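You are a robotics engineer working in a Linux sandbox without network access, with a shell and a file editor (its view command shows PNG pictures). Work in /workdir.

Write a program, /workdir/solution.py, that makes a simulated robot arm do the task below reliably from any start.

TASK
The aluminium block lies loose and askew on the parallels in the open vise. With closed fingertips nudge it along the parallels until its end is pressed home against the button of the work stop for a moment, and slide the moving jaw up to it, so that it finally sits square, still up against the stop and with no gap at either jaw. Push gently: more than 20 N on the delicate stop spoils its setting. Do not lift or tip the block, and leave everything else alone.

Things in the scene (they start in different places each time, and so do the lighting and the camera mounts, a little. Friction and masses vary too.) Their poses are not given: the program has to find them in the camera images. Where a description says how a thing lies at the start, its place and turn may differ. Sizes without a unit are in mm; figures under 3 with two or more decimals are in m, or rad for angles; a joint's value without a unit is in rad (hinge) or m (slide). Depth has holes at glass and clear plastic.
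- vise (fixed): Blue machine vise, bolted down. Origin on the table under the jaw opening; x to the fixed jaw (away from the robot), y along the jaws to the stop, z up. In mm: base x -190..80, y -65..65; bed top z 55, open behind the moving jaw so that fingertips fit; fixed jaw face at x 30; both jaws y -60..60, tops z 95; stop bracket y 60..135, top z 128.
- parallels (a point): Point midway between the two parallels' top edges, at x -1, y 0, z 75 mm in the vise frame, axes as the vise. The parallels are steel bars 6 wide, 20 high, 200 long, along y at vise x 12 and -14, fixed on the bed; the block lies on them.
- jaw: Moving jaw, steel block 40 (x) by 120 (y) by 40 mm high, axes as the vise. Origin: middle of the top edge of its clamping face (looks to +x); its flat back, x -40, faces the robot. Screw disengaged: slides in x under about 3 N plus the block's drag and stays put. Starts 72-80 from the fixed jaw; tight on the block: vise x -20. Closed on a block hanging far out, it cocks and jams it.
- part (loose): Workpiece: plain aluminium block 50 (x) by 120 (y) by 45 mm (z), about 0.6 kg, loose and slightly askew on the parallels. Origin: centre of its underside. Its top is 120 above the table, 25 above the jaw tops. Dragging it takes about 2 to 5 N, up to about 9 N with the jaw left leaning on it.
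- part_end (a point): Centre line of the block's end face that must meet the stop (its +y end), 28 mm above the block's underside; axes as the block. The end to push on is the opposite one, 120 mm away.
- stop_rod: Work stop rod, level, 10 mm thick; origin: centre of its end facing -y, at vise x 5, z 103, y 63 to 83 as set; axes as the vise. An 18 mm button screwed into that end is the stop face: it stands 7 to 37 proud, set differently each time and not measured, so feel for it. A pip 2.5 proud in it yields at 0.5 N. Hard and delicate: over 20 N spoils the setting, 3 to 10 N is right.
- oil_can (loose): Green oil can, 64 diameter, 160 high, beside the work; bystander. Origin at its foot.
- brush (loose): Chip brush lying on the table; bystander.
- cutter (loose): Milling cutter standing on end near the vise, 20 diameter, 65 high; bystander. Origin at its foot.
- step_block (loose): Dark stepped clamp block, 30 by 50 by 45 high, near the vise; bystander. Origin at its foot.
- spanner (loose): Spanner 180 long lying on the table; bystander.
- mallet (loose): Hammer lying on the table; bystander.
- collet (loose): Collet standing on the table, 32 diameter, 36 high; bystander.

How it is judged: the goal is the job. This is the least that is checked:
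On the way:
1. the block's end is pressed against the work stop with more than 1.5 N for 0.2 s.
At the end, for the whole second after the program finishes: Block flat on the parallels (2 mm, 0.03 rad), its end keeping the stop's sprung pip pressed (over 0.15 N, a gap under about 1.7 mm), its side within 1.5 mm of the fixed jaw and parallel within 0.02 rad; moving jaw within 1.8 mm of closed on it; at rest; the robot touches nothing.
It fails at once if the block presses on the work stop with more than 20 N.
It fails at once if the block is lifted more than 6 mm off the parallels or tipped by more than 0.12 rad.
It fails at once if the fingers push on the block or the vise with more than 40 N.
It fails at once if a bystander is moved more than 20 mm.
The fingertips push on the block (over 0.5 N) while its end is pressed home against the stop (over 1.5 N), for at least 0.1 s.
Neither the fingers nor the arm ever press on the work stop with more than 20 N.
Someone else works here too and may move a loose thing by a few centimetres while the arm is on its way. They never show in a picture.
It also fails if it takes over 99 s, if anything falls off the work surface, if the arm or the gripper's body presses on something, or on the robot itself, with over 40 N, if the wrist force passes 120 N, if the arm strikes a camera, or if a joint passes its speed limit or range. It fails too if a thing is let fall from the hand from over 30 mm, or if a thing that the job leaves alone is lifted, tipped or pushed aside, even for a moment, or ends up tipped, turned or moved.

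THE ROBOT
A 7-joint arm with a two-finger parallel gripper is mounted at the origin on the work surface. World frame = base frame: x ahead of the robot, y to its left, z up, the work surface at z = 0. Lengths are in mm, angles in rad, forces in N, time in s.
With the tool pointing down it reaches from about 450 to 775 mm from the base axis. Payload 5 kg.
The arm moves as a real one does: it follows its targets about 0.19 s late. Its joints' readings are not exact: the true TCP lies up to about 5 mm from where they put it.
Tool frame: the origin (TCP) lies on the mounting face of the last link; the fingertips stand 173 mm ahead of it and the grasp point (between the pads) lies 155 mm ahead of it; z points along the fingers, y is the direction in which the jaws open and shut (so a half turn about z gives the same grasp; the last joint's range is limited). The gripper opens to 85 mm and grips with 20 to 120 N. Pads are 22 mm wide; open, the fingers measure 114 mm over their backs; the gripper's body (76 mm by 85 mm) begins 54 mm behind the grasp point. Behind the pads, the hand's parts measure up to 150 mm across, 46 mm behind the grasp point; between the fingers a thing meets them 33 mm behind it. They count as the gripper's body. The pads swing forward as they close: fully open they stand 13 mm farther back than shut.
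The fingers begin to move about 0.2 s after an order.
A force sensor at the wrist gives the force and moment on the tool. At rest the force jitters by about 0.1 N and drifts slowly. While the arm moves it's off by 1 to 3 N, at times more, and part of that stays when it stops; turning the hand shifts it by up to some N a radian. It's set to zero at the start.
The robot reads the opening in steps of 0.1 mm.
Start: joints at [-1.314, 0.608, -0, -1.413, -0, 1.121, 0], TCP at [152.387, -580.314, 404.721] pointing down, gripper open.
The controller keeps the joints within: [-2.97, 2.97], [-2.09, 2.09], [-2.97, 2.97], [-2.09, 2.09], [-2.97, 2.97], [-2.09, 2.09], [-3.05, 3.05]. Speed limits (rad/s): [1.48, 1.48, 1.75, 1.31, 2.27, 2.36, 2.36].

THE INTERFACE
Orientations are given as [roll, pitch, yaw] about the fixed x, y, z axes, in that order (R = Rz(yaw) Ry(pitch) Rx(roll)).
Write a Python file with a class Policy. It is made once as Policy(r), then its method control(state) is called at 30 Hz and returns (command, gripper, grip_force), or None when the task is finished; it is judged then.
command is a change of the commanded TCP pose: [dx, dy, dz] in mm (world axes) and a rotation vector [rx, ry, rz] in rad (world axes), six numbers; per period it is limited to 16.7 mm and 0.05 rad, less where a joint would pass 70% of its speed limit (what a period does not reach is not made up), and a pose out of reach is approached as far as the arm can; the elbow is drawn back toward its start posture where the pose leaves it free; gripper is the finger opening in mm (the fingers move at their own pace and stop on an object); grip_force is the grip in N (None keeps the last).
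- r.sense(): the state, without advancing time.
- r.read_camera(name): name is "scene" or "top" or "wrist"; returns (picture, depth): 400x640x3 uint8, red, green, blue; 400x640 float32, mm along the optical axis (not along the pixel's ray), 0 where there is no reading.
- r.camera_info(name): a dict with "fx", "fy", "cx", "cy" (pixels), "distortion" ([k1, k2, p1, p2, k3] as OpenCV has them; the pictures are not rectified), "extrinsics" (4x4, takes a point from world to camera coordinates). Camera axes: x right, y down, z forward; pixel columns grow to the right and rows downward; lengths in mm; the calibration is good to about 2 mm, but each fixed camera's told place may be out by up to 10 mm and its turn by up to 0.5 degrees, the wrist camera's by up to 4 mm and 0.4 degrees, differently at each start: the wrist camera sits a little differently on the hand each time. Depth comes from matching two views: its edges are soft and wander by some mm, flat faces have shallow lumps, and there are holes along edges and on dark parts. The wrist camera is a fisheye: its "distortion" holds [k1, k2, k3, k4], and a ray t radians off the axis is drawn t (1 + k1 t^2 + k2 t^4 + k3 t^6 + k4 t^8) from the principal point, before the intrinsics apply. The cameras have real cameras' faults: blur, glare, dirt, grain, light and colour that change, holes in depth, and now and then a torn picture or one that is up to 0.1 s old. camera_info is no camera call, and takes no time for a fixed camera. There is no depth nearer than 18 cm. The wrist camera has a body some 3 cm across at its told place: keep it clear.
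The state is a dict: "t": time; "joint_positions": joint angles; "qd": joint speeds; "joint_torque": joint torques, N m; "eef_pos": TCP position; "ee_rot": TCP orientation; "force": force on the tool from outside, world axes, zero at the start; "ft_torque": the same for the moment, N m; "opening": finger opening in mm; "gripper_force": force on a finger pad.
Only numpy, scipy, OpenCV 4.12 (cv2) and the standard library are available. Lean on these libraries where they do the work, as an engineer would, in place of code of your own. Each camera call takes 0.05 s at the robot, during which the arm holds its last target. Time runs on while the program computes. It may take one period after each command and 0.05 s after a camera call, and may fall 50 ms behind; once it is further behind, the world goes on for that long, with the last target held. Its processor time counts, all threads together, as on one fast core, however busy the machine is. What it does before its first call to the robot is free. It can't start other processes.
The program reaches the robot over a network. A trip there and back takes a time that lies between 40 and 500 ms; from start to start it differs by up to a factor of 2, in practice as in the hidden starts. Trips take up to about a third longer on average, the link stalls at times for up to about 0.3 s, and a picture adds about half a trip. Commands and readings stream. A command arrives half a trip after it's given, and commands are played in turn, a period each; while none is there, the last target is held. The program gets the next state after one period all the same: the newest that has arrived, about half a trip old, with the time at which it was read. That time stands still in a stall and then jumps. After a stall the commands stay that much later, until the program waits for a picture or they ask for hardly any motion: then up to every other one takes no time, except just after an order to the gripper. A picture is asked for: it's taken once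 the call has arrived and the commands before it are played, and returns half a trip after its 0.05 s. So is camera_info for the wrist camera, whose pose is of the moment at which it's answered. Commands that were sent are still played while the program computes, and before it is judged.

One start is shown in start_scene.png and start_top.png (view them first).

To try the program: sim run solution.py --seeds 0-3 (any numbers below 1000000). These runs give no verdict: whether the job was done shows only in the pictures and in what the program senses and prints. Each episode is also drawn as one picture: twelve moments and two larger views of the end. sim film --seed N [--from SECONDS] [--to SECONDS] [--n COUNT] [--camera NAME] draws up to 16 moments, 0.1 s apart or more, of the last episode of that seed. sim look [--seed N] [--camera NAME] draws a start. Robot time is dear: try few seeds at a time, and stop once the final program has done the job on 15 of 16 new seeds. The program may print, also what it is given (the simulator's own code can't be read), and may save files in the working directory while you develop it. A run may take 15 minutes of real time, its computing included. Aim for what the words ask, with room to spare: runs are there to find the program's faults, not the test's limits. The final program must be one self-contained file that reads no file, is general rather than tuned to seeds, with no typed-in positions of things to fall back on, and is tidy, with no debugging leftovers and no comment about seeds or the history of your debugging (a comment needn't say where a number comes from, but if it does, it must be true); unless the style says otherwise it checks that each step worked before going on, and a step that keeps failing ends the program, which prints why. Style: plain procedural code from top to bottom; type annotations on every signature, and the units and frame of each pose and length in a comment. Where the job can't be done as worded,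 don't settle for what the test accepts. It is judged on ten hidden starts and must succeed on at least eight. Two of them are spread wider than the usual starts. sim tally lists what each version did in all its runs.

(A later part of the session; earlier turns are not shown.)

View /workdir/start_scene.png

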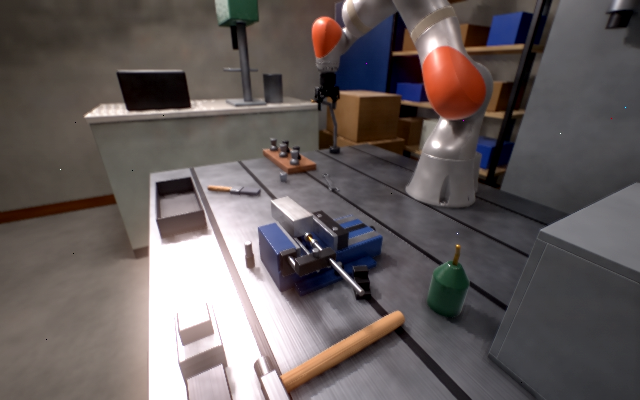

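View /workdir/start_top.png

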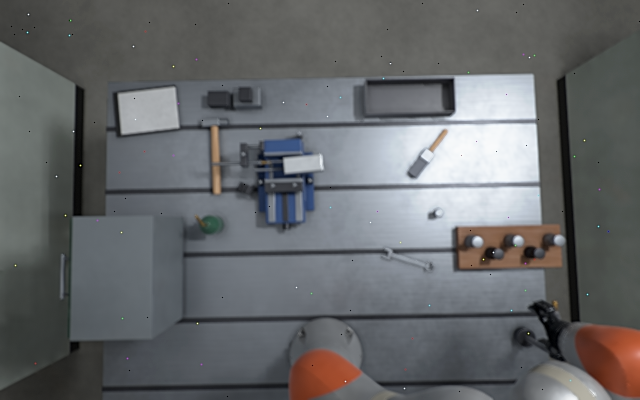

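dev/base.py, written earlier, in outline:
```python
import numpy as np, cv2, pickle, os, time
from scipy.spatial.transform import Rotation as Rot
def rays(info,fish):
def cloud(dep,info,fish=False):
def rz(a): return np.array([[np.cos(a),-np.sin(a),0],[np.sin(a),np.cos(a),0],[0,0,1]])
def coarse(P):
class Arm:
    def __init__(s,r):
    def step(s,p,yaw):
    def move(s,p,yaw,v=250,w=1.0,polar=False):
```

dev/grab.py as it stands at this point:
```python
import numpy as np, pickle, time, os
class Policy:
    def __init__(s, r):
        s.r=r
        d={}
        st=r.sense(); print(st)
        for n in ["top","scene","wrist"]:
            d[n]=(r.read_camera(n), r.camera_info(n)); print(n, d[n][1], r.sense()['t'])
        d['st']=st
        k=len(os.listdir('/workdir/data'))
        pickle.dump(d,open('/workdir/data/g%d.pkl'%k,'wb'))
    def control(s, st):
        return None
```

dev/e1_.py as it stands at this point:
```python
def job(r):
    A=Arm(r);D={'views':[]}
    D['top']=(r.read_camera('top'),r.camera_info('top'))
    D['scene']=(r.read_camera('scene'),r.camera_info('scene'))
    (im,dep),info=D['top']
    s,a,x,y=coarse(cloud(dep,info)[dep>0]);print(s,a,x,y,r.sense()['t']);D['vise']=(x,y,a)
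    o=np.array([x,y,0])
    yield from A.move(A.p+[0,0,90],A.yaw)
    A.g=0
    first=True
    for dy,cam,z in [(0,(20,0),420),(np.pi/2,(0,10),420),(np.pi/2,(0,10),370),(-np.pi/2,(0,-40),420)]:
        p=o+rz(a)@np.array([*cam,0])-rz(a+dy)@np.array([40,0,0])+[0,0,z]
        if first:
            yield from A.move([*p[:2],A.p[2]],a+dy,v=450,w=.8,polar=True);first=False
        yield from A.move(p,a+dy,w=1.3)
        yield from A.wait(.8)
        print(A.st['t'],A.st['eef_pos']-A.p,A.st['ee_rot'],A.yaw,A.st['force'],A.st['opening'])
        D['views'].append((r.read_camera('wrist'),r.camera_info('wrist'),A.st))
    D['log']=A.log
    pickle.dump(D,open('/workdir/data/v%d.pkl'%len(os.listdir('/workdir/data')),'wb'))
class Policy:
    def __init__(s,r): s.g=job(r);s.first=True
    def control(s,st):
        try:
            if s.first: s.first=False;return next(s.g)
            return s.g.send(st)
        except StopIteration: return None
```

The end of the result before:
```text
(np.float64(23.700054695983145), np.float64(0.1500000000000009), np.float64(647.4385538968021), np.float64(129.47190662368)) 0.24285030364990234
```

```bash
cd /workdir; time sim run dev/e1.py --seeds 1-3; ls data pics
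```

```text
seed 1: ran (16.28 s, 0.25 s of it while the program computed)
  peaks (forces smoothed over 0.04 s; joint_speed as a share of its limit): {'wrist_N': 1.3, 'joint_speed': 0.52}
  printed:
    23.700054695983145 0.1500000000000009 647.4385538968021 129.47190662368 0.5
    5.6333 [-0.    0.    0.01] [3.14 0.   0.15] 0.1500000000000009 [0.41 1.57 0.44] 0.0
    8.5 [-0.    0.01 -0.02] [-3.14  0.    1.72] 1.7207963267948974 [-0.66  1.6   0.3 ] 0.0
    10.0833 [-0.    0.    0.01] [-3.14 -0.    1.72] 1.7207963267948974 [-0.87  1.62  0.38] 0.0
    14.7417 [-0.   -0.01 -0.02] [ 3.14 -0.   -1.42] -1.4207963267948958 [-0.07  0.13 -0.02] 0.0
seed 2: ran (16.6 s, 0.26 s of it while the program computed)
  peaks (forces smoothed over 0.04 s; joint_speed as a share of its limit): {'wrist_N': 1.43, 'joint_speed': 0.52}
  printed:
    28.570769215887474 -0.2099999999999994 610.9015457362074 -16.42299499230495 0.65
    5.3 [-0.   -0.    0.03] [ 3.14  0.   -0.21] -0.2099999999999994 [0.11 0.24 0.04] 0.0
    8.3083 [-0.    0.01 -0.02] [-3.14  0.    1.36] 1.360796326794897 [-0.47  0.4  -0.05] 0.0
    10.025 [-0.    0.    0.03] [-3.14 -0.    1.36] 1.360796326794897 [-0.58  0.37  0.27] 0.0
    14.8833 [-0.   -0.01 -0.03] [ 3.14 -0.   -1.78] -1.780796326794896 [-0.02 -0.16 -0.2 ] 0.0
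seed 3: ran (16.76 s, 0.26 s of it while the program computed)
  peaks (forces smoothed over 0.04 s; joint_speed as a share of its limit): {'wrist_N': 1.37, 'joint_speed': 0.53}
  printed:
    26.605665730607072 -0.02999999999999925 523.9775016874494 68.50022498987525 0.6333
    5.3667 [-0.    0.    0.03] [ 3.14  0.   -0.03] -0.02999999999999925 [-0.22  0.02 -0.39] 0.0
    8.3833 [-0.    0.01 -0.01] [-3.14  0.    1.54] 1.5407963267948972 [-0.6  -0.51 -0.37] 0.0
    10.1583 [-0.    0.    0.03] [-3.14 -0.    1.54] 1.5407963267948972 [-0.42 -0.38 -0.18] 0.0
    14.9667 [-0.   -0.   -0.02] [ 3.14 -0.   -1.6 ] -1.600796326794896 [-0.48 -0.16 -0.66] 0.0
seed 1 drawn, picture: /workdir/pics/film_4_1.png
seed 2 drawn, picture: /workdir/pics/film_4_2.png
seed 3 drawn, picture: /workdir/pics/film_4_3.png
3 run
data:
g0.pkl
v1.pkl
v2.pkl
v3.pkl

pics:
a.png
film_4_1.png
film_4_2.png
film_4_3.png
look_1.png
look_2.png
look_3.png
look_4.png
z.png

real	0m17.827s
user	0m0.011s
sys	0m0.017s
```

```bash
cd /workdir; cat > dev/v2.py <<'E'
import sys;sys.path.insert(0,'dev')
from base import *
D=pickle.load(open(sys.argv[1],'rb'))
x,y,a=D['vise'];rows=[]
for (im,dep),info,st in D['views']:
    P=(cloud(dep,info,True)-[x,y,0])@rz(a)
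    h=cv2.applyColorMap(np.clip(P[...,2]/140*255,0,255).astype(np.uint8),cv2.COLORMAP_TURBO); h[dep==0]=0
    Q=P[dep>0];Q=Q[np.argsort(Q[:,2])]
    H=np.full((400,400),-99.);i=(130-Q[:,0]).astype(int);j=(200-Q[:,1]).astype(int);ok=(i>=0)&(i<400)&(j>=0)&(j<400)
    H[i[ok],j[ok]]=Q[ok,2];H=np.where(H<-90,cv2.dilate(H,np.ones((2,2))),H)
    o=cv2.applyColorMap(np.clip(H/140*255,0,255).astype(np.uint8),cv2.COLORMAP_TURBO);o[H<-90]=0
    rows.append(np.hstack([im[...,::-1],h,o]))
cv2.imwrite(sys.argv[2],np.vstack(rows))
E
python3 dev/v2.py data/v1.pkl pics/a.png;python3 dev/v2.py data/v2.pkl pics/b.png
```

View /workdir/pics/a.png

View /workdir/pics/b.png

View /workdir/pics/film_4_3.png

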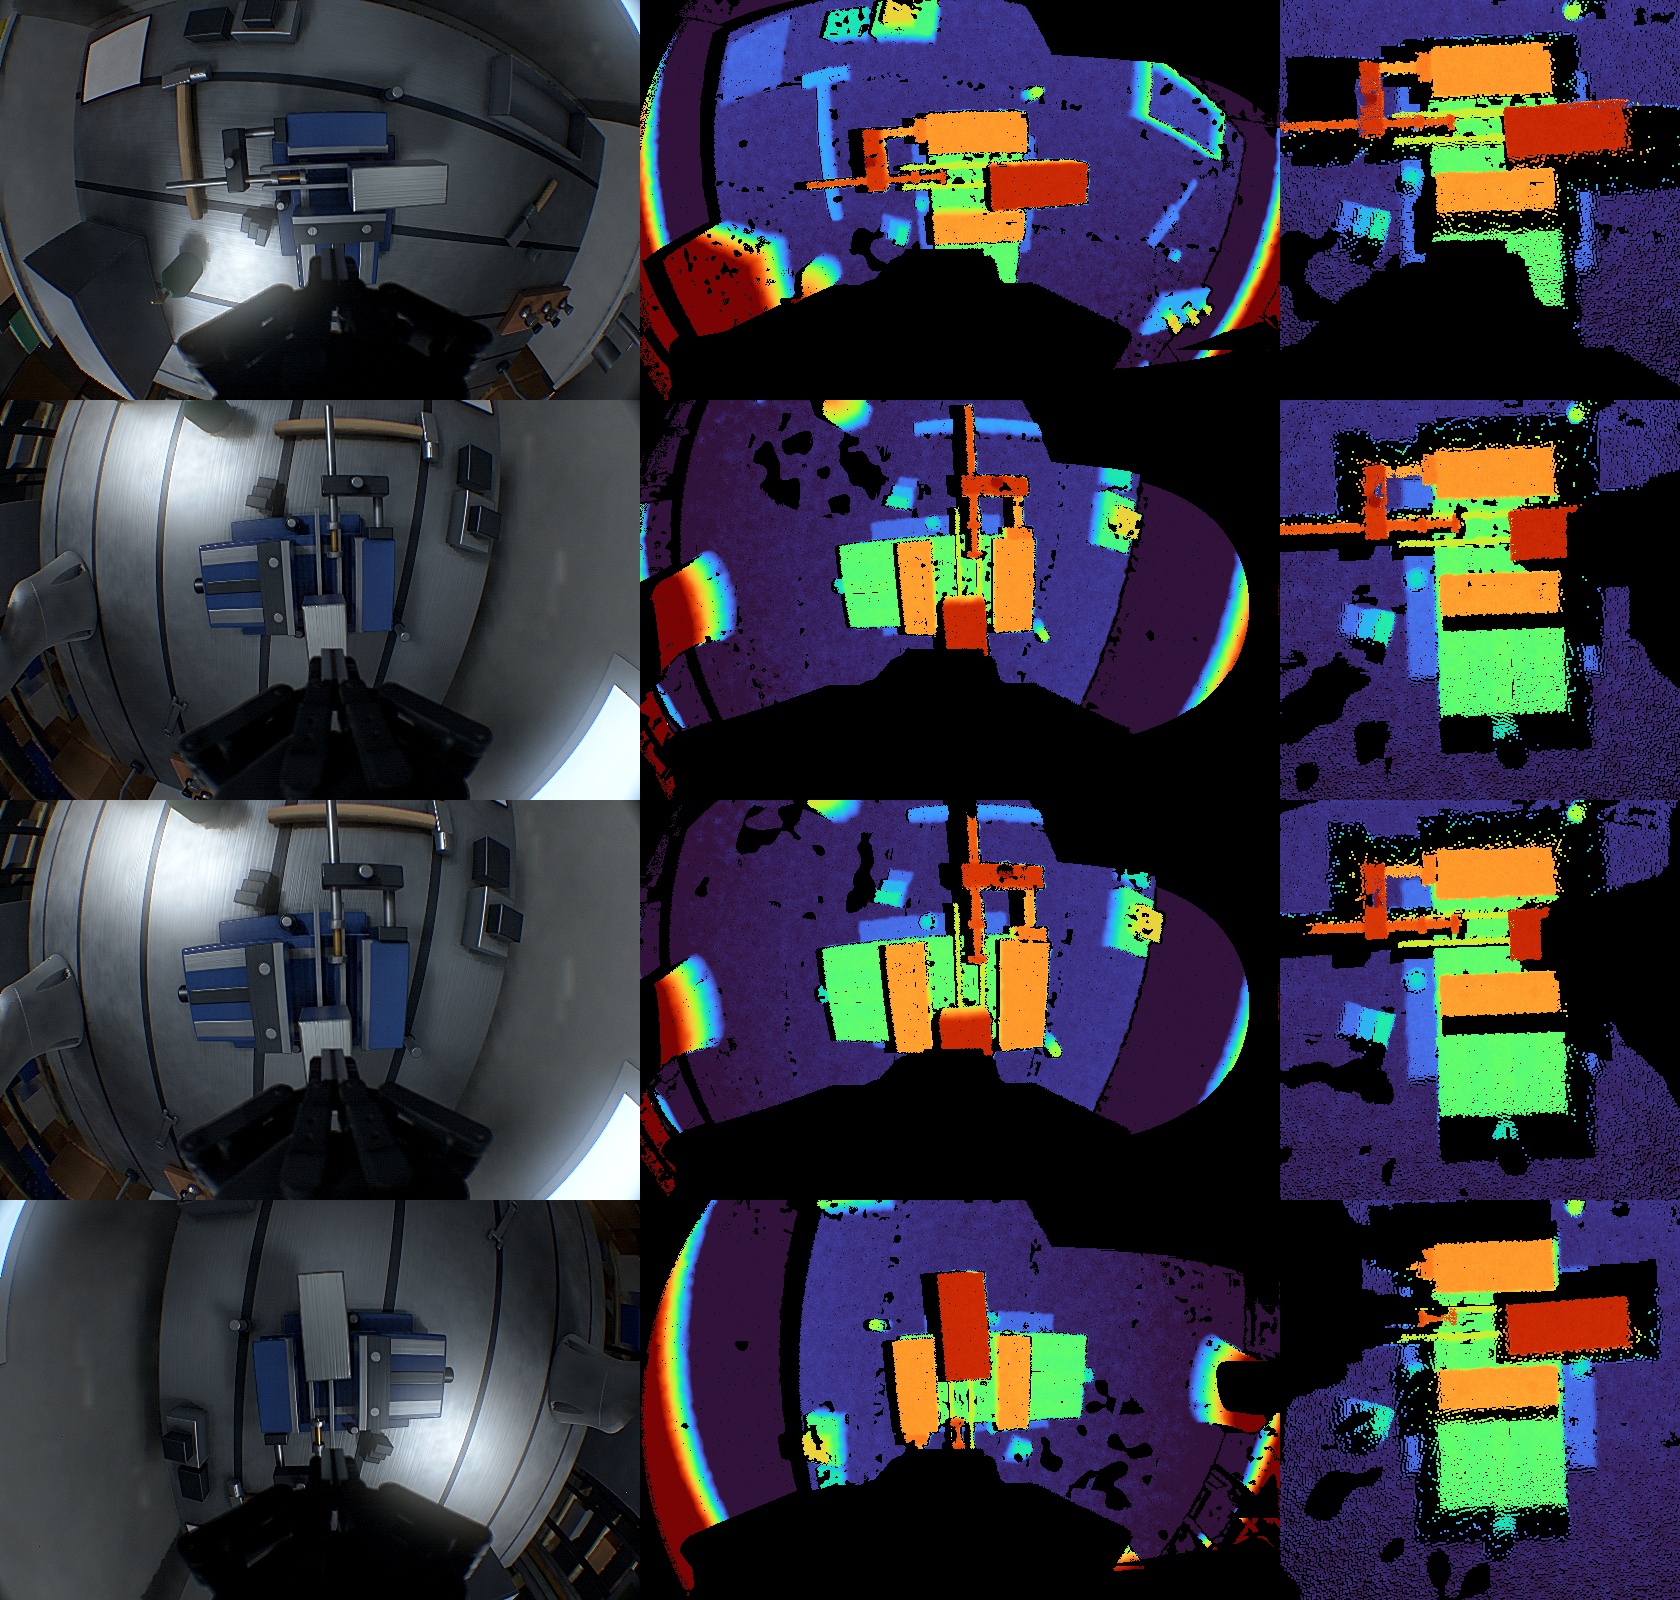

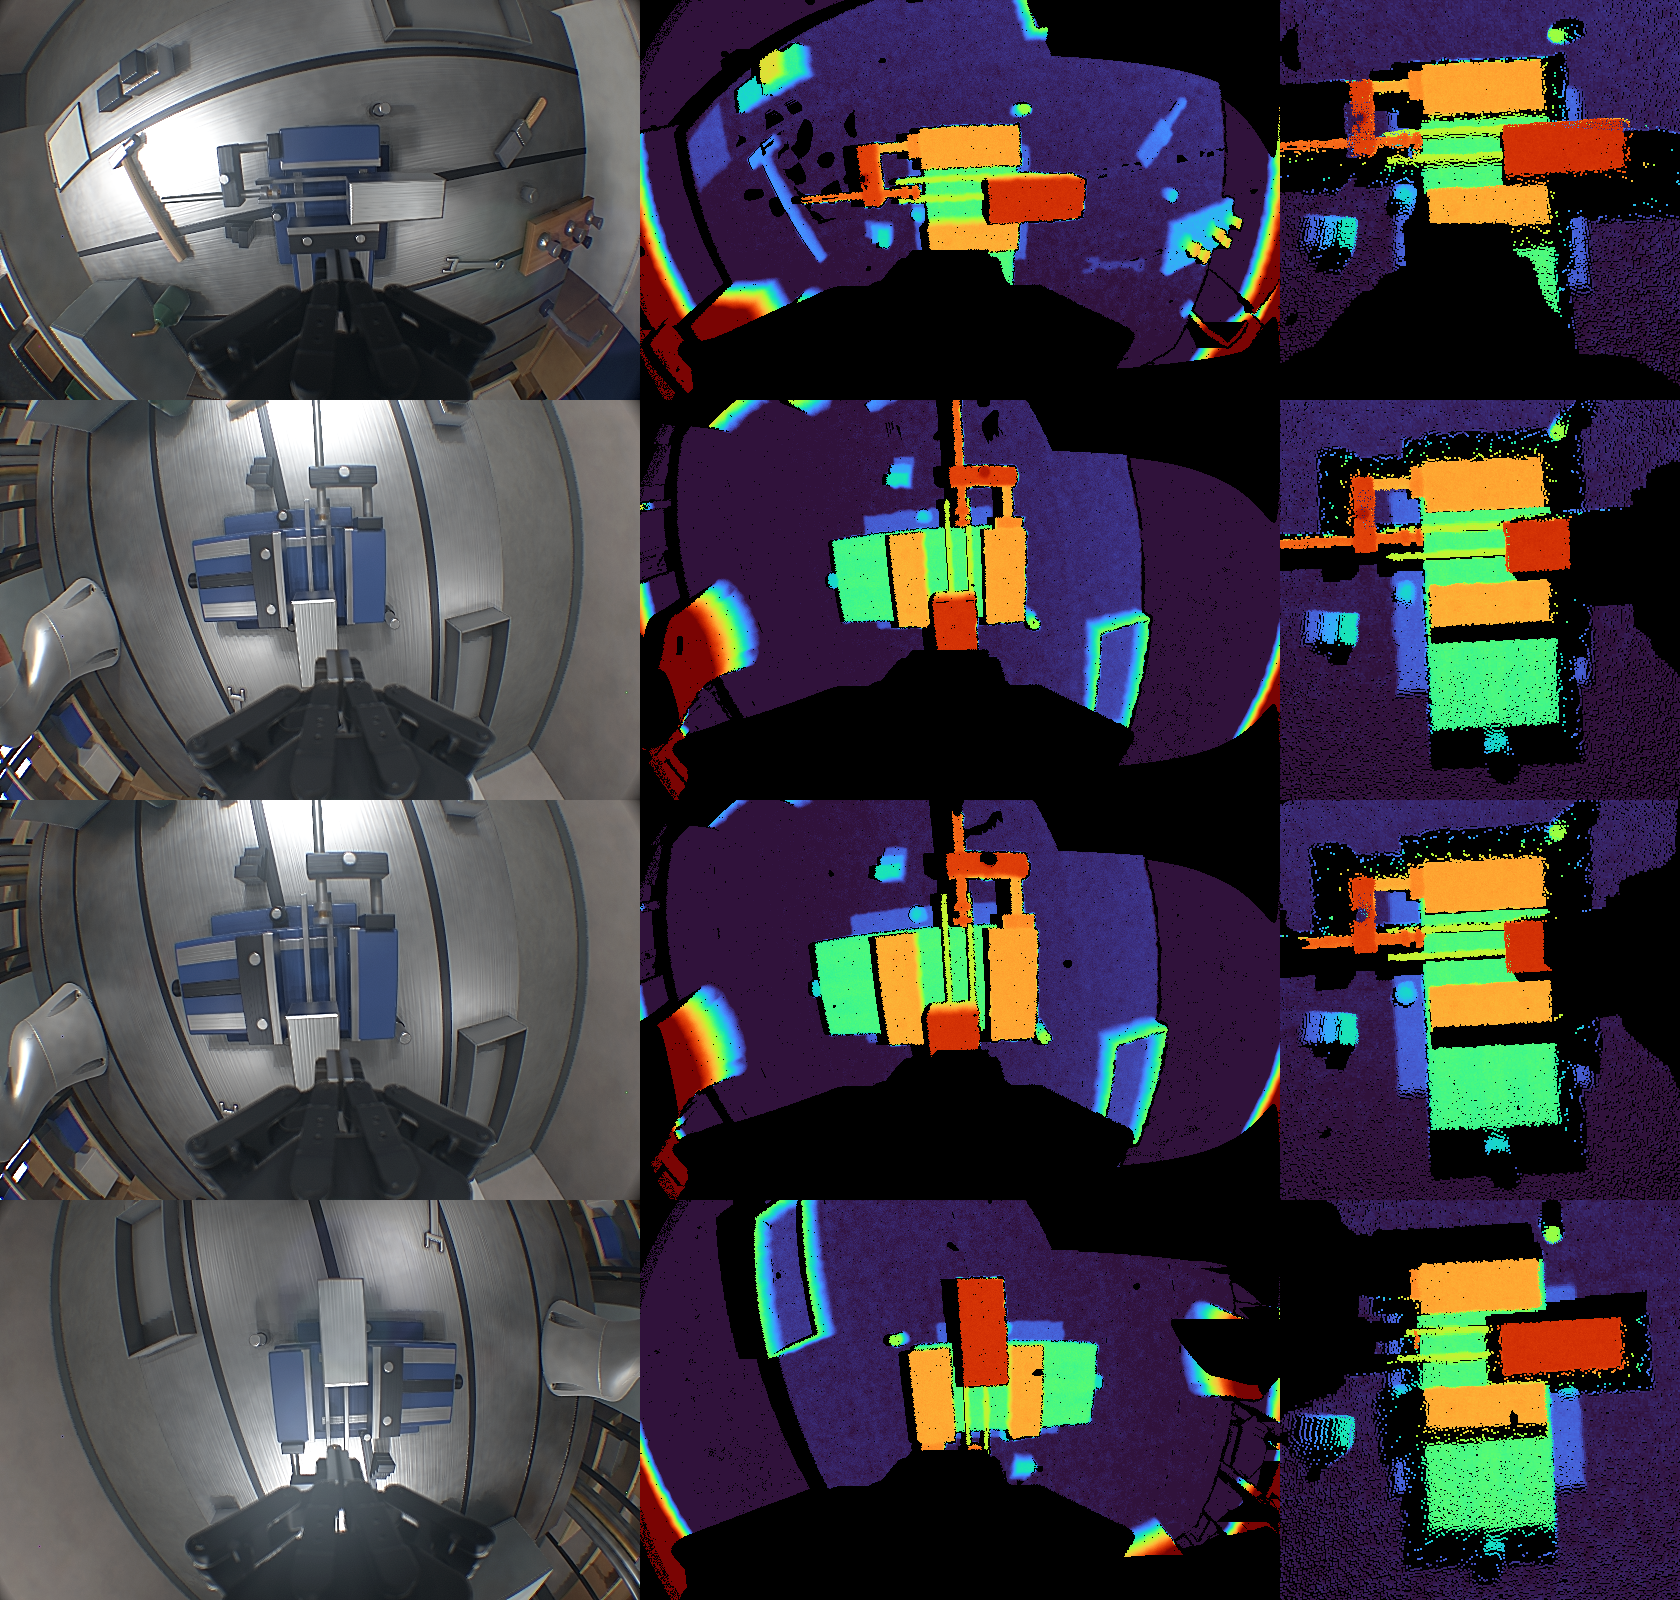

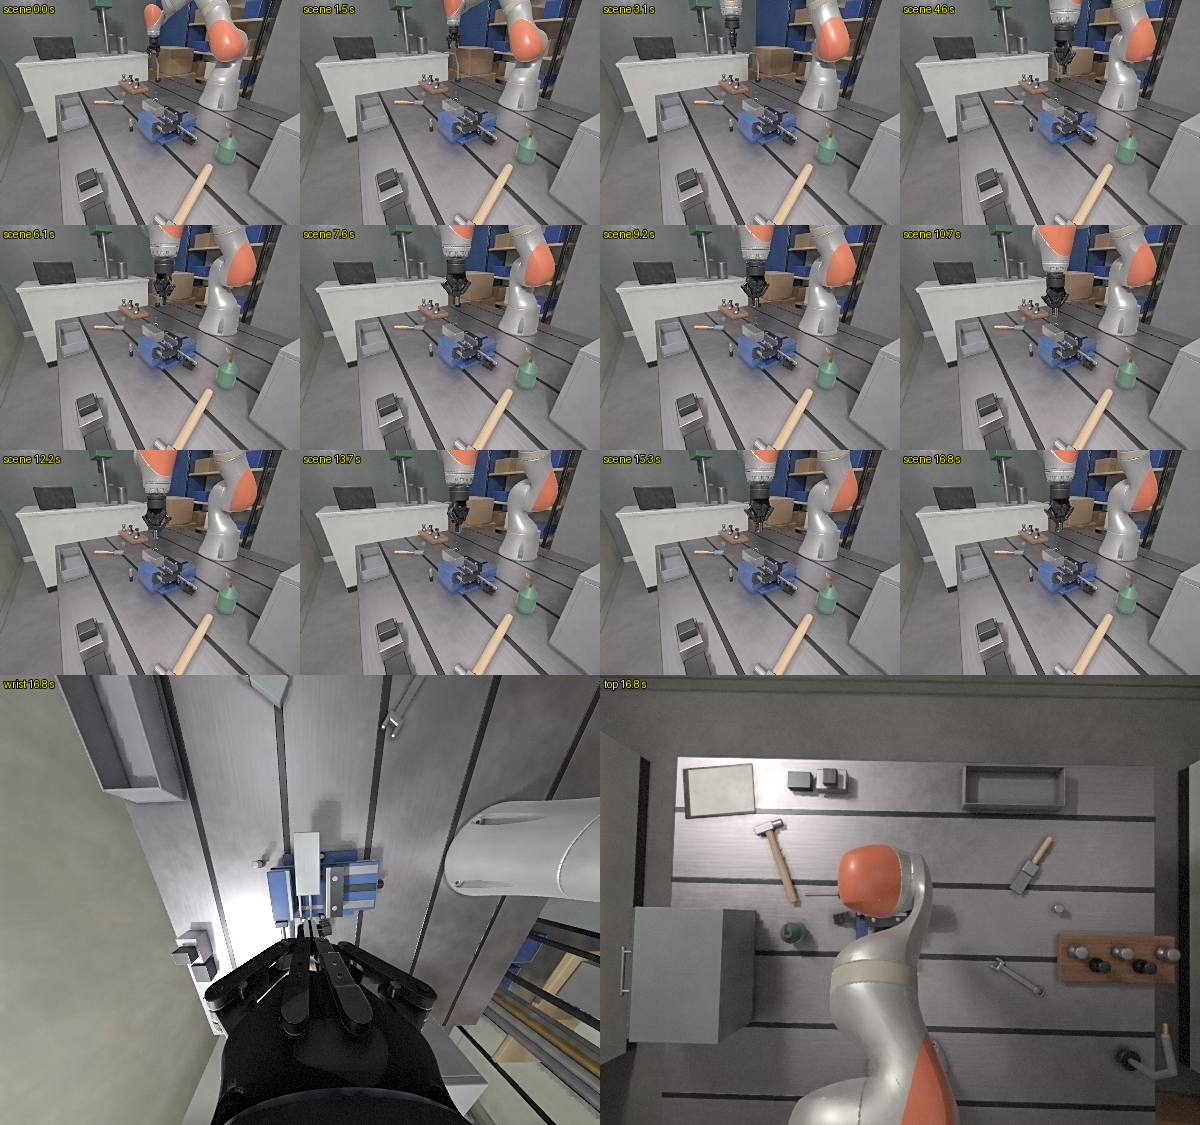

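```bash
cd /workdir; cat > dev/per.py <<'E'
from scipy import ndimage, optimize
def plan_view(P,dep,info,o,a,z):
    # heights seen along the rays through the level plane z; rows x -130..110, cols y -190..150
    X,Y=np.meshgrid(np.arange(-130.,111),np.arange(-190.,151),indexing='ij')
    W=np.dstack([X,Y,np.full_like(X,z)])@rz(a).T+o
    C=W@info['extrinsics'][:3,:3].T+info['extrinsics'][:3,3]
    K=np.array([[info['fx'],0,info['cx']],[0,info['fy'],info['cy']],[0,0,1]])
    uv=cv2.fisheye.distortPoints((C[...,:2]/C[...,2:]).reshape(-1,1,2),K,np.asarray(info['distortion'],float)).reshape(*X.shape,2).astype(np.float32)
    h=np.where(dep>0,P[...,2],np.nan).astype(np.float32)
    return X,Y,cv2.remap(h,uv[...,0],uv[...,1],cv2.INTER_NEAREST,borderValue=np.nan),uv
def rect(X,Y,H,z,win):
    m=(np.abs(H-z)<6)&(X>win[0])&(X<win[1])&(Y>win[2])&(Y<win[3])
    m=ndimage.binary_fill_holes(ndimage.binary_closing(m,np.ones((3,3))))
    m=ndimage.binary_opening(m,np.ones((21,21)))|(m&ndimage.binary_dilation(ndimage.binary_opening(m,np.ones((21,21))),iterations=3))
    c=max(cv2.findContours(m.astype(np.uint8),cv2.RETR_EXTERNAL,cv2.CHAIN_APPROX_NONE)[0],key=cv2.contourArea)[:,0]
    p=np.c_[X[c[:,1],c[:,0]],Y[c[:,1],c[:,0]]]
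    def res(q):
        l=np.abs((p-q[:2])@rz(q[2])[:2,:2])-q[3:]/2
        return l.max(1)
    lo,hi=np.percentile(p,[8,92],axis=0)
    s=optimize.least_squares(res,np.r_[(lo+hi)/2,0,hi-lo],loss='cauchy',f_scale=1.0,x_scale=[1,1,.02,1,1])
    return s.x,np.mean(np.abs(s.fun)<1.5),np.nanmedian(H[m]),m
E
cat > dev/t2.py <<'E'
import sys;sys.path.insert(0,'dev')
from base import *
exec(open('dev/per.py').read())
np.set_printoptions(precision=3)
ims=[]
for k in (1,2,3):
  D=pickle.load(open(f'data/v{k}.pkl','rb'));x,y,a=D['vise'];o=np.array([x,y,0]);row=[]
  for (im,dep),info,st in D['views']:
    P=cloud(dep,info,True);Q=((P-o)@rz(a))[dep>0]
    near=(np.abs(Q[:,0])<200)&(np.abs(Q[:,1])<200)&(np.abs(Q[:,2])<14)
    pl=np.linalg.lstsq(np.c_[Q[near,:2],np.ones(near.sum())],Q[near,2],rcond=None)[0]
    zj=np.median(Q[(Q[:,0]>40)&(Q[:,0]<70)&(np.abs(Q[:,1])<40)&(Q[:,2]>75),2])
    print('seed',k,'table',pl,'jaw',zj)
    X,Y,H,uv=plan_view(P,dep,info,o,a,zj)
    X,Y,H2,uv2=plan_view(P,dep,info,o,a,zj+25)
    for n,HH,z,w in [('fix',H,zj,(10,105,-85,85)),('mov',H,zj,(-115,-10,-85,85)),('blk',H2,zj+25,(-60,60,-189,100))]:
        try: print('  ',n,*rect(X,Y,HH,z,w)[:3])
        except Exception as e: print(n,e)
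    row.append(np.vstack([cv2.remap(im,uv2[...,0],uv2[...,1],cv2.INTER_CUBIC)[::-1,::-1,::-1],cv2.applyColorMap(np.clip(np.nan_to_num(H2-zj+45)*3,0,255).astype(np.uint8),cv2.COLORMAP_TURBO)[::-1,::-1]]))
  ims.append(np.hstack(row))
cv2.imwrite('pics/a.png',np.vstack(ims))
E
python3 dev/t2.py
```

View /workdir/pics/a.png

```text
seed 1 table [0.006 0.001 5.514] jaw 100.70670552094643
   fix [ 60.357  -3.424   0.034  46.524 131.565] 0.7896174863387978 100.67507
   mov [-59.255 -14.529   0.042  38.239 116.273] 0.8902439024390244 99.37539
   blk [  2.446 -84.002   0.08   47.618 117.51 ] 0.9552238805970149 125.00982
seed 1 table [ 0.007 -0.001  5.398] jaw 100.58584315417127
   fix [ 56.653  -8.165   0.036  47.189 129.409] 0.8385269121813032 100.62129
   mov [-62.808 -19.28    0.034  39.13  116.041] 0.9810126582278481 99.29027
   blk [ -3.957 -57.351   0.065  47.326  55.591] 0.9521531100478469 125.11791
seed 1 table [ 0.007 -0.001  5.32 ] jaw 100.55573439781438
   fix [ 56.607  -7.432   0.036  47.218 130.275] 0.8296089385474861 100.59537
   mov [-62.966 -19.142   0.039  38.906 116.647] 0.9640522875816994 99.28436
   blk [ -4.844 -43.724   0.04   47.251  30.605] 0.8974358974358975 124.995
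seed 1 table [0.008 0.002 5.306] jaw 100.6150600823988
   fix [ 63.389  -7.346   0.034  48.619 129.307] 0.8683473389355743 100.64092
   mov [-56.487 -18.54    0.037  37.649 116.277] 0.9616613418530351 99.13045
   blk [  5.646 -88.166   0.075  47.483 116.868] 0.9369369369369369 124.90033
seed 2 table [ 0.007 -0.003  2.578] jaw 98.11224479483596
   fix [ 42.833   5.532   0.05   46.632 132.911] 0.8342391304347826 98.10729
   mov [-73.357  -7.771   0.009  35.308 116.152] 0.8701298701298701 96.708565
   blk [-15.655 -82.945   0.06   49.008 118.119] 0.9233038348082596 122.6464
seed 2 table [0.01  0.002 2.531] jaw 98.21309978827554
   fix [ 45.291   3.884   0.046  48.235 129.905] 0.8161559888579387 98.13498
   mov [-72.314  -9.251   0.051  39.083 115.78 ] 0.9528301886792453 96.26684
   blk [-15.408 -56.686   0.056  47.349  62.557] 0.9434782608695652 122.23842
seed 2 table [0.01  0.002 2.666] jaw 98.37405797234776
   fix [ 44.931   3.72    0.054  48.11  131.318] 0.8448753462603878 98.32141
   mov [-72.689  -9.688   0.052  39.108 116.841] 0.977491961414791 96.42683
   blk [-16.822 -43.435   0.06   47.479  37.698] 0.9526627218934911 122.44382
seed 2 table [0.002 0.002 2.391] jaw 97.67596170745247
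   fix [ 43.778   6.177   0.05   48.348 129.847] 0.8760563380281691 97.59087
   mov [-74.553  -5.971   0.055  38.534 117.241] 0.8798798798798799 96.83985
   blk [-15.246 -81.106   0.067  47.532 116.81 ] 0.9789156626506024 122.446365
seed 3 table [0.006 0.003 6.098] jaw 101.25785321570854
   fix [ 54.524  17.742   0.071  46.649 131.488] 0.8128491620111732 101.31994
   mov [-65.488   2.581   0.049  37.686 115.329] 0.8603174603174604 99.99782
   blk [ -1.953 -60.825   0.05   47.456 116.205] 0.9554896142433235 125.39583
seed 3 table [ 0.005 -0.001  5.988] jaw 101.09234523602709
   fix [ 51.583  18.239   0.067  47.342 130.43 ] 0.8425414364640884 101.02295
   mov [-68.875   2.534   0.067  39.069 114.84 ] 0.964516129032258 99.99647
   blk [ -6.114 -41.608   0.046  47.114  80.589] 0.9498069498069498 125.591064
seed 3 table [ 0.005 -0.001  5.879] jaw 100.93986149437856
   fix [ 52.076  13.754   0.074  47.905 122.314] 0.9026548672566371 100.86371
   mov [-68.772   2.548   0.066  39.165 115.591] 0.9477124183006536 99.86206
   blk [ -6.374 -29.018   0.03   48.062  56.106] 0.9665071770334929 125.409096
seed 3 table [0.009 0.003 5.963] jaw 101.3152615426497
   fix [ 54.047   7.557   0.071  48.364 116.31 ] 1.0 101.25622
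   mov [-67.35   -1.622   0.069  37.635 115.734] 0.9059561128526645 99.52741
   blk [ -3.225 -63.764   0.052  46.542 116.196] 0.9447852760736196 125.40689
```

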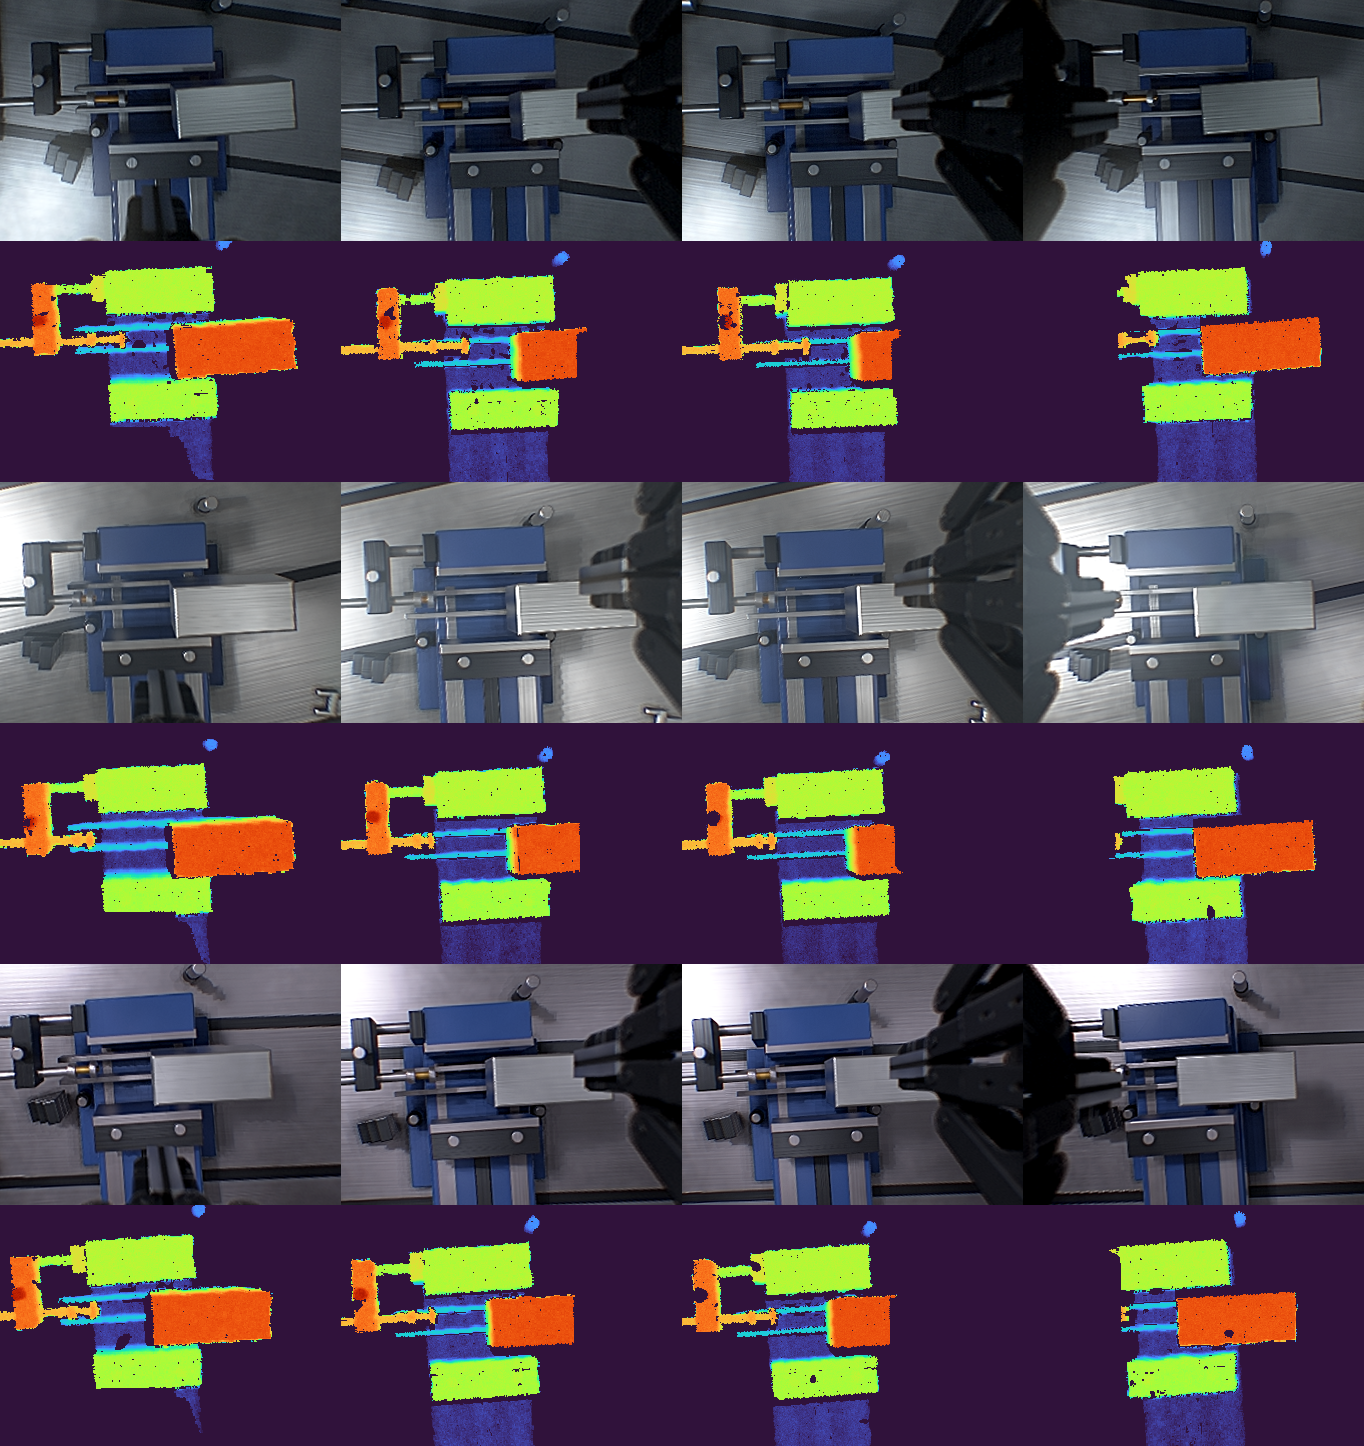

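```bash
cd /workdir; cat > dev/e2_.py <<'E'
def look(r,D,o,a):
    (im,dep),info=r.read_camera('wrist'),r.camera_info('wrist')
    D['views'].append(((im,dep),info,r.sense()))
    P=cloud(dep,info,True);Q=((P-o)@rz(a))[dep>0]
    zj=np.median(Q[(Q[:,0]>40)&(Q[:,0]<70)&(np.abs(Q[:,1])<40)&(Q[:,2]>75),2])
    X,Y,H,uv=plan_view(P,dep,info,o,a,zj);X,Y,H2,uv=plan_view(P,dep,info,o,a,zj+25)
    f=rect(X,Y,H,zj,(10,105,-85,85))[0];m=rect(X,Y,H,zj,(-115,-10,-85,85))[0];b=rect(X,Y,H2,zj+25,(-60,60,-189,100))[0]
    print('look',f,m,b,zj)
    return f,m,b,zj,Q
def push(A,d,dist,fast,lim,tag,vs=1.5):
    A.tag=tag
    yield from A.wait(.5)
    F0=np.mean([l[3]['force'] for l in A.log[-6:]],0);s=0;p0=A.p.copy()
    while s<dist:
        f=-(A.st['force']-F0)@d
        if f>lim: break
        s+=(10 if s<fast else vs)*DT
        yield from A.step(p0+s*d,A.yaw)
    print(tag,'stop at',s,'of',dist,fast,f,A.st['t'])
    yield from A.wait(1.0)
    for k in range(60): yield from A.step(A.p-d*2*DT,A.yaw)
    yield from A.move(A.p-d*6,A.yaw)
    A.tag=''
def job(r):
    A=Arm(r);D={'views':[]}
    D['top']=(r.read_camera('top'),r.camera_info('top'))
    (im,dep),info=D['top']
    s,a,x,y=coarse(cloud(dep,info)[dep>0]);print(s,a,x,y,r.sense()['t'])
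    o=np.array([x,y,0])
    yield from A.move(A.p+[0,0,90],A.yaw)
    A.g=0;A.gf=20 if len(os.listdir('/workdir/data'))%2 else 100
    print('grip',A.gf)
    W=lambda x,y,z:o+rz(a)@np.array([x,y,z])
    yield from A.move(W(-60,-20,A.p[2]),a,v=450,w=.8,polar=True)
    yield from A.move(W(-60,-20,420),a);yield from A.wait(.6)
    f,m,b,zj,Q=look(r,D,o,a)
    da=(f[2]+m[2])/2
    ey=np.array([-np.sin(da),np.cos(da)]);ex=np.array([np.cos(da),np.sin(da)])
    c=ex*(f[:2]@ex-55)+ey*(m[:2]@ey);o=W(*c,0);a+=da;D['vise']=(o[0],o[1],a)
    f,m,b,zj,Q=look(r,D,o,a);Z=zj-95+173
    S=Q[(np.abs(Q[:,0]-5)<9)&(np.abs(Q[:,2]-zj-12)<9)&(Q[:,1]>15)&(Q[:,1]<100)];ys=np.sort(S[:,1])[8];print('stop',ys)
    e=b[:2]-60*np.array([-np.sin(b[2]),np.cos(b[2])])
    for rep in range(2):
        yield from A.move(W(e[0],e[1]-22,Z+150),a)
        yield from A.move(W(e[0],e[1]-22,Z+98),a,v=100)
        dist=ys-120-7.5-(e[1]-22)
        yield from push(A,rz(a)[:,1],dist+15,dist-9,10+3*rep,'blk%d'%rep)
        yield from A.move(A.p+[0,0,60],a)
        yield from A.move(W(-60,-20,420),a);yield from A.wait(.6)
        f,m,b,zj,Q=look(r,D,o,a)
        if rep: break
        yield from A.move(W(m[0]-20-11-14,0,Z+150),a)
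        yield from A.move(W(m[0]-20-11-14,0,Z+75),a,v=100)
        dist=-20-(m[0]+20)+14
        yield from push(A,rz(a)[:,0],dist+15,dist-7,18,'jaw',2.5)
        yield from A.move(A.p+[0,0,80],a)
        yield from A.move(W(-60,-20,420),a);yield from A.wait(.6)
        f,m,b,zj,Q=look(r,D,o,a)
        e=b[:2]-60*np.array([-np.sin(b[2]),np.cos(b[2])])
    D['log']=A.log
    pickle.dump(D,open('/workdir/data/v%d.pkl'%len(os.listdir('/workdir/data')),'wb'))
class Policy:
    def __init__(s,r): s.g=job(r);s.first=True
    def control(s,st):
        try:
            if s.first: s.first=False;return next(s.g)
            return s.g.send(st)
        except StopIteration: return None
E
cat dev/base.py dev/per.py dev/e2_.py > dev/e2.py; sim run dev/e2.py --seeds 1-2
cat > dev/plot.py <<'E'
import sys;sys.path.insert(0,'dev')
from base import *
def panel(t,series,title,lo,hi,w=800,h=300):
    im=np.full((h,w,3),255,np.uint8)
    X=lambda t_:((t_-t[0])/(t[-1]-t[0])*(w-40)+35);Yf=lambda v:h-10-(v-lo)/(hi-lo)*(h-25)
    for v in range(int(lo),int(hi)+1,5 if hi-lo>15 else 1):
        cv2.line(im,(35,int(Yf(v))),(w,int(Yf(v))),(220,220,220));cv2.putText(im,str(v),(2,int(Yf(v))+4),0,.4,(0,0,0))
    for s in range(int(t[0])+1,int(t[-1])+1):
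        cv2.line(im,(int(X(s)),10),(int(X(s)),h),(235,235,235));cv2.putText(im,str(s),(int(X(s)),h-1),0,.3,(0,0,0))
    for s,c in zip(series,[(0,0,255),(0,160,0),(255,0,0),(0,0,0),(200,0,200)]):
        cv2.polylines(im,[np.c_[X(t),Yf(s)].astype(np.int32)],False,c,1,cv2.LINE_AA)
    cv2.putText(im,title,(45,14),0,.5,(0,0,0));return im
if __name__=='__main__':
  cols=[]
  for fn in sys.argv[1:]:
    D=pickle.load(open(fn,'rb'));a=D['vise'][2];rows=[]
    for tag in ['blk0','jaw','blk1']:
        L=[l for l in D['log'] if l[0]==tag]
        t=np.array([l[3]['t'] for l in L]);F=np.array([l[3]['force'] for l in L])@rz(a);F-=F[9:15].mean(0)
        c=np.array([l[1] for l in L])@rz(a);p=np.array([l[3]['eef_pos'] for l in L])@rz(a);k=0 if tag=='jaw' else 1
        rows.append(panel(t,[-F[:,0],-F[:,1],-F[:,2],(c-p)[:,k],c[:,k]-c[:,k].max()+20],fn+tag+' Fx r,Fy g,Fz b, lag k, cmd m',-5,30,h=400))
        print(fn,tag,'dt',np.percentile(np.diff(t),[0,5,50,95,100]).round(3))
    cols.append(np.vstack(rows))
  cv2.imwrite('pics/a.png',np.hstack(cols))
E
python3 dev/plot.py data/v4.pkl data/v5.pkl
```

View /workdir/pics/a.png

```text
seed 1: ran (47.49 s, 1.26 s of it while the program computed)
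  peaks (forces smoothed over 0.04 s; joint_speed as a share of its limit): {'wrist_N': 38.1, 'joint_speed': 0.46}
  printed:
    23.700054695983145 0.1500000000000009 647.4385538968021 129.47190662368 0.35
    grip 100
    look [ 59.56  -4.46   0.04  47.44 127.78] [-60.26 -14.89   0.04  38.35 115.89] [  1.3  -84.81   0.07  46.35 117.78] 100.66147973827191
    look [ 55.09   7.03   0.    47.44 132.15] [-65.1    0.01  -0.    38.75 116.14] [ -6.65 -71.97   0.03  45.65 116.54] 100.7993244513352
    stop 37.80337927694165
    blk0 stop at 56.73333333333337 of 79.2479003166822 55.247900316682205 10.254940493925819 14.95
    look [ 54.9    6.58  -0.01  46.43 133.19] [-65.67  -0.15   0.    38.73 115.84] [ -5.49 -21.02   0.    46.72 117.43] 100.76449878934409
    jaw stop at 43.41666666666692 of 54.66773334553076 32.66773334553076 18.830754431653414 30.625
    look [ 55.38   5.11  -0.01  45.76 129.74] [-40.58  -0.29  -0.01  32.74 116.28] [  5.26 -22.59  -0.01  46.94 117.4 ] 100.82859023444948
    blk1 stop at 7.649999999999992 of 29.88653464700768 5.886534647007679 13.233222259925288 40.2917
    look [ 55.35   6.66  -0.01  45.55 132.89] [-40.81  -0.45  -0.01  32.91 116.39] [  5.1  -20.94  -0.01  47.24 117.45] 100.75672784765408
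seed 2: ran (55.68 s, 1.45 s of it while the program computed)
  peaks (forces smoothed over 0.04 s; joint_speed as a share of its limit): {'wrist_N': 45.66, 'joint_speed': 0.44}
  printed:
    28.570769215887474 -0.2099999999999994 610.9015457362074 -16.42299499230495 0.4167
    grip 100
    look [ 42.66   6.3    0.05  46.59 132.12] [-74.51  -7.66   0.06  39.56 117.31] [-16.01 -83.84   0.06  47.61 118.15] 98.10174166252426
    look [ 55.17   7.24  -0.    46.33 131.8 ] [-62.92  -0.19   0.    38.74 116.73] [ -8.61 -79.02   0.    47.45 118.19] 98.25378563563203
    stop 64.29983033106068
    blk0 stop at 93.69999999999955 of 112.81935881591433 88.81935881591433 10.515109951766705 20.525
    look [ 54.67   7.69  -0.    46.63 132.43] [-63.55  -0.06   0.    38.68 116.12] [ -6.32   4.7   -0.05  47.21 117.77] 98.28443394635474
    jaw stop at 42.500000000000234 of 52.550759007760156 30.550759007760156 18.74048286702037 36.6167
    look [ 55.1    7.3    0.    45.84 132.99] [-41.33  -0.66  -0.    33.02 116.37] [  5.24   3.41   0.    47.53 117.92] 98.42888778769509
    blk1 stop at 11.216666666666706 of 30.385021277169685 6.385021277169685 13.363506529848353 48.3833
    look [ 55.1    7.6   -0.    46.05 133.01] [-41.22  -0.34  -0.    33.26 116.08] [  5.35   4.62  -0.    47.36 118.14] 98.225918223814
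seed 1 drawn, picture: /workdir/pics/film_6_1.png
seed 2 drawn, picture: /workdir/pics/film_6_2.png
2 run
data/v4.pkl blk0 dt [0.   0.03 0.03 0.04 0.07]
data/v4.pkl jaw dt [0.   0.03 0.03 0.04 0.16]
data/v4.pkl blk1 dt [0.   0.03 0.03 0.04 0.13]
data/v5.pkl blk0 dt [0.   0.02 0.03 0.04 0.18]
data/v5.pkl jaw dt [0.   0.01 0.03 0.05 0.25]
data/v5.pkl blk1 dt [0.   0.02 0.03 0.04 0.13]
```

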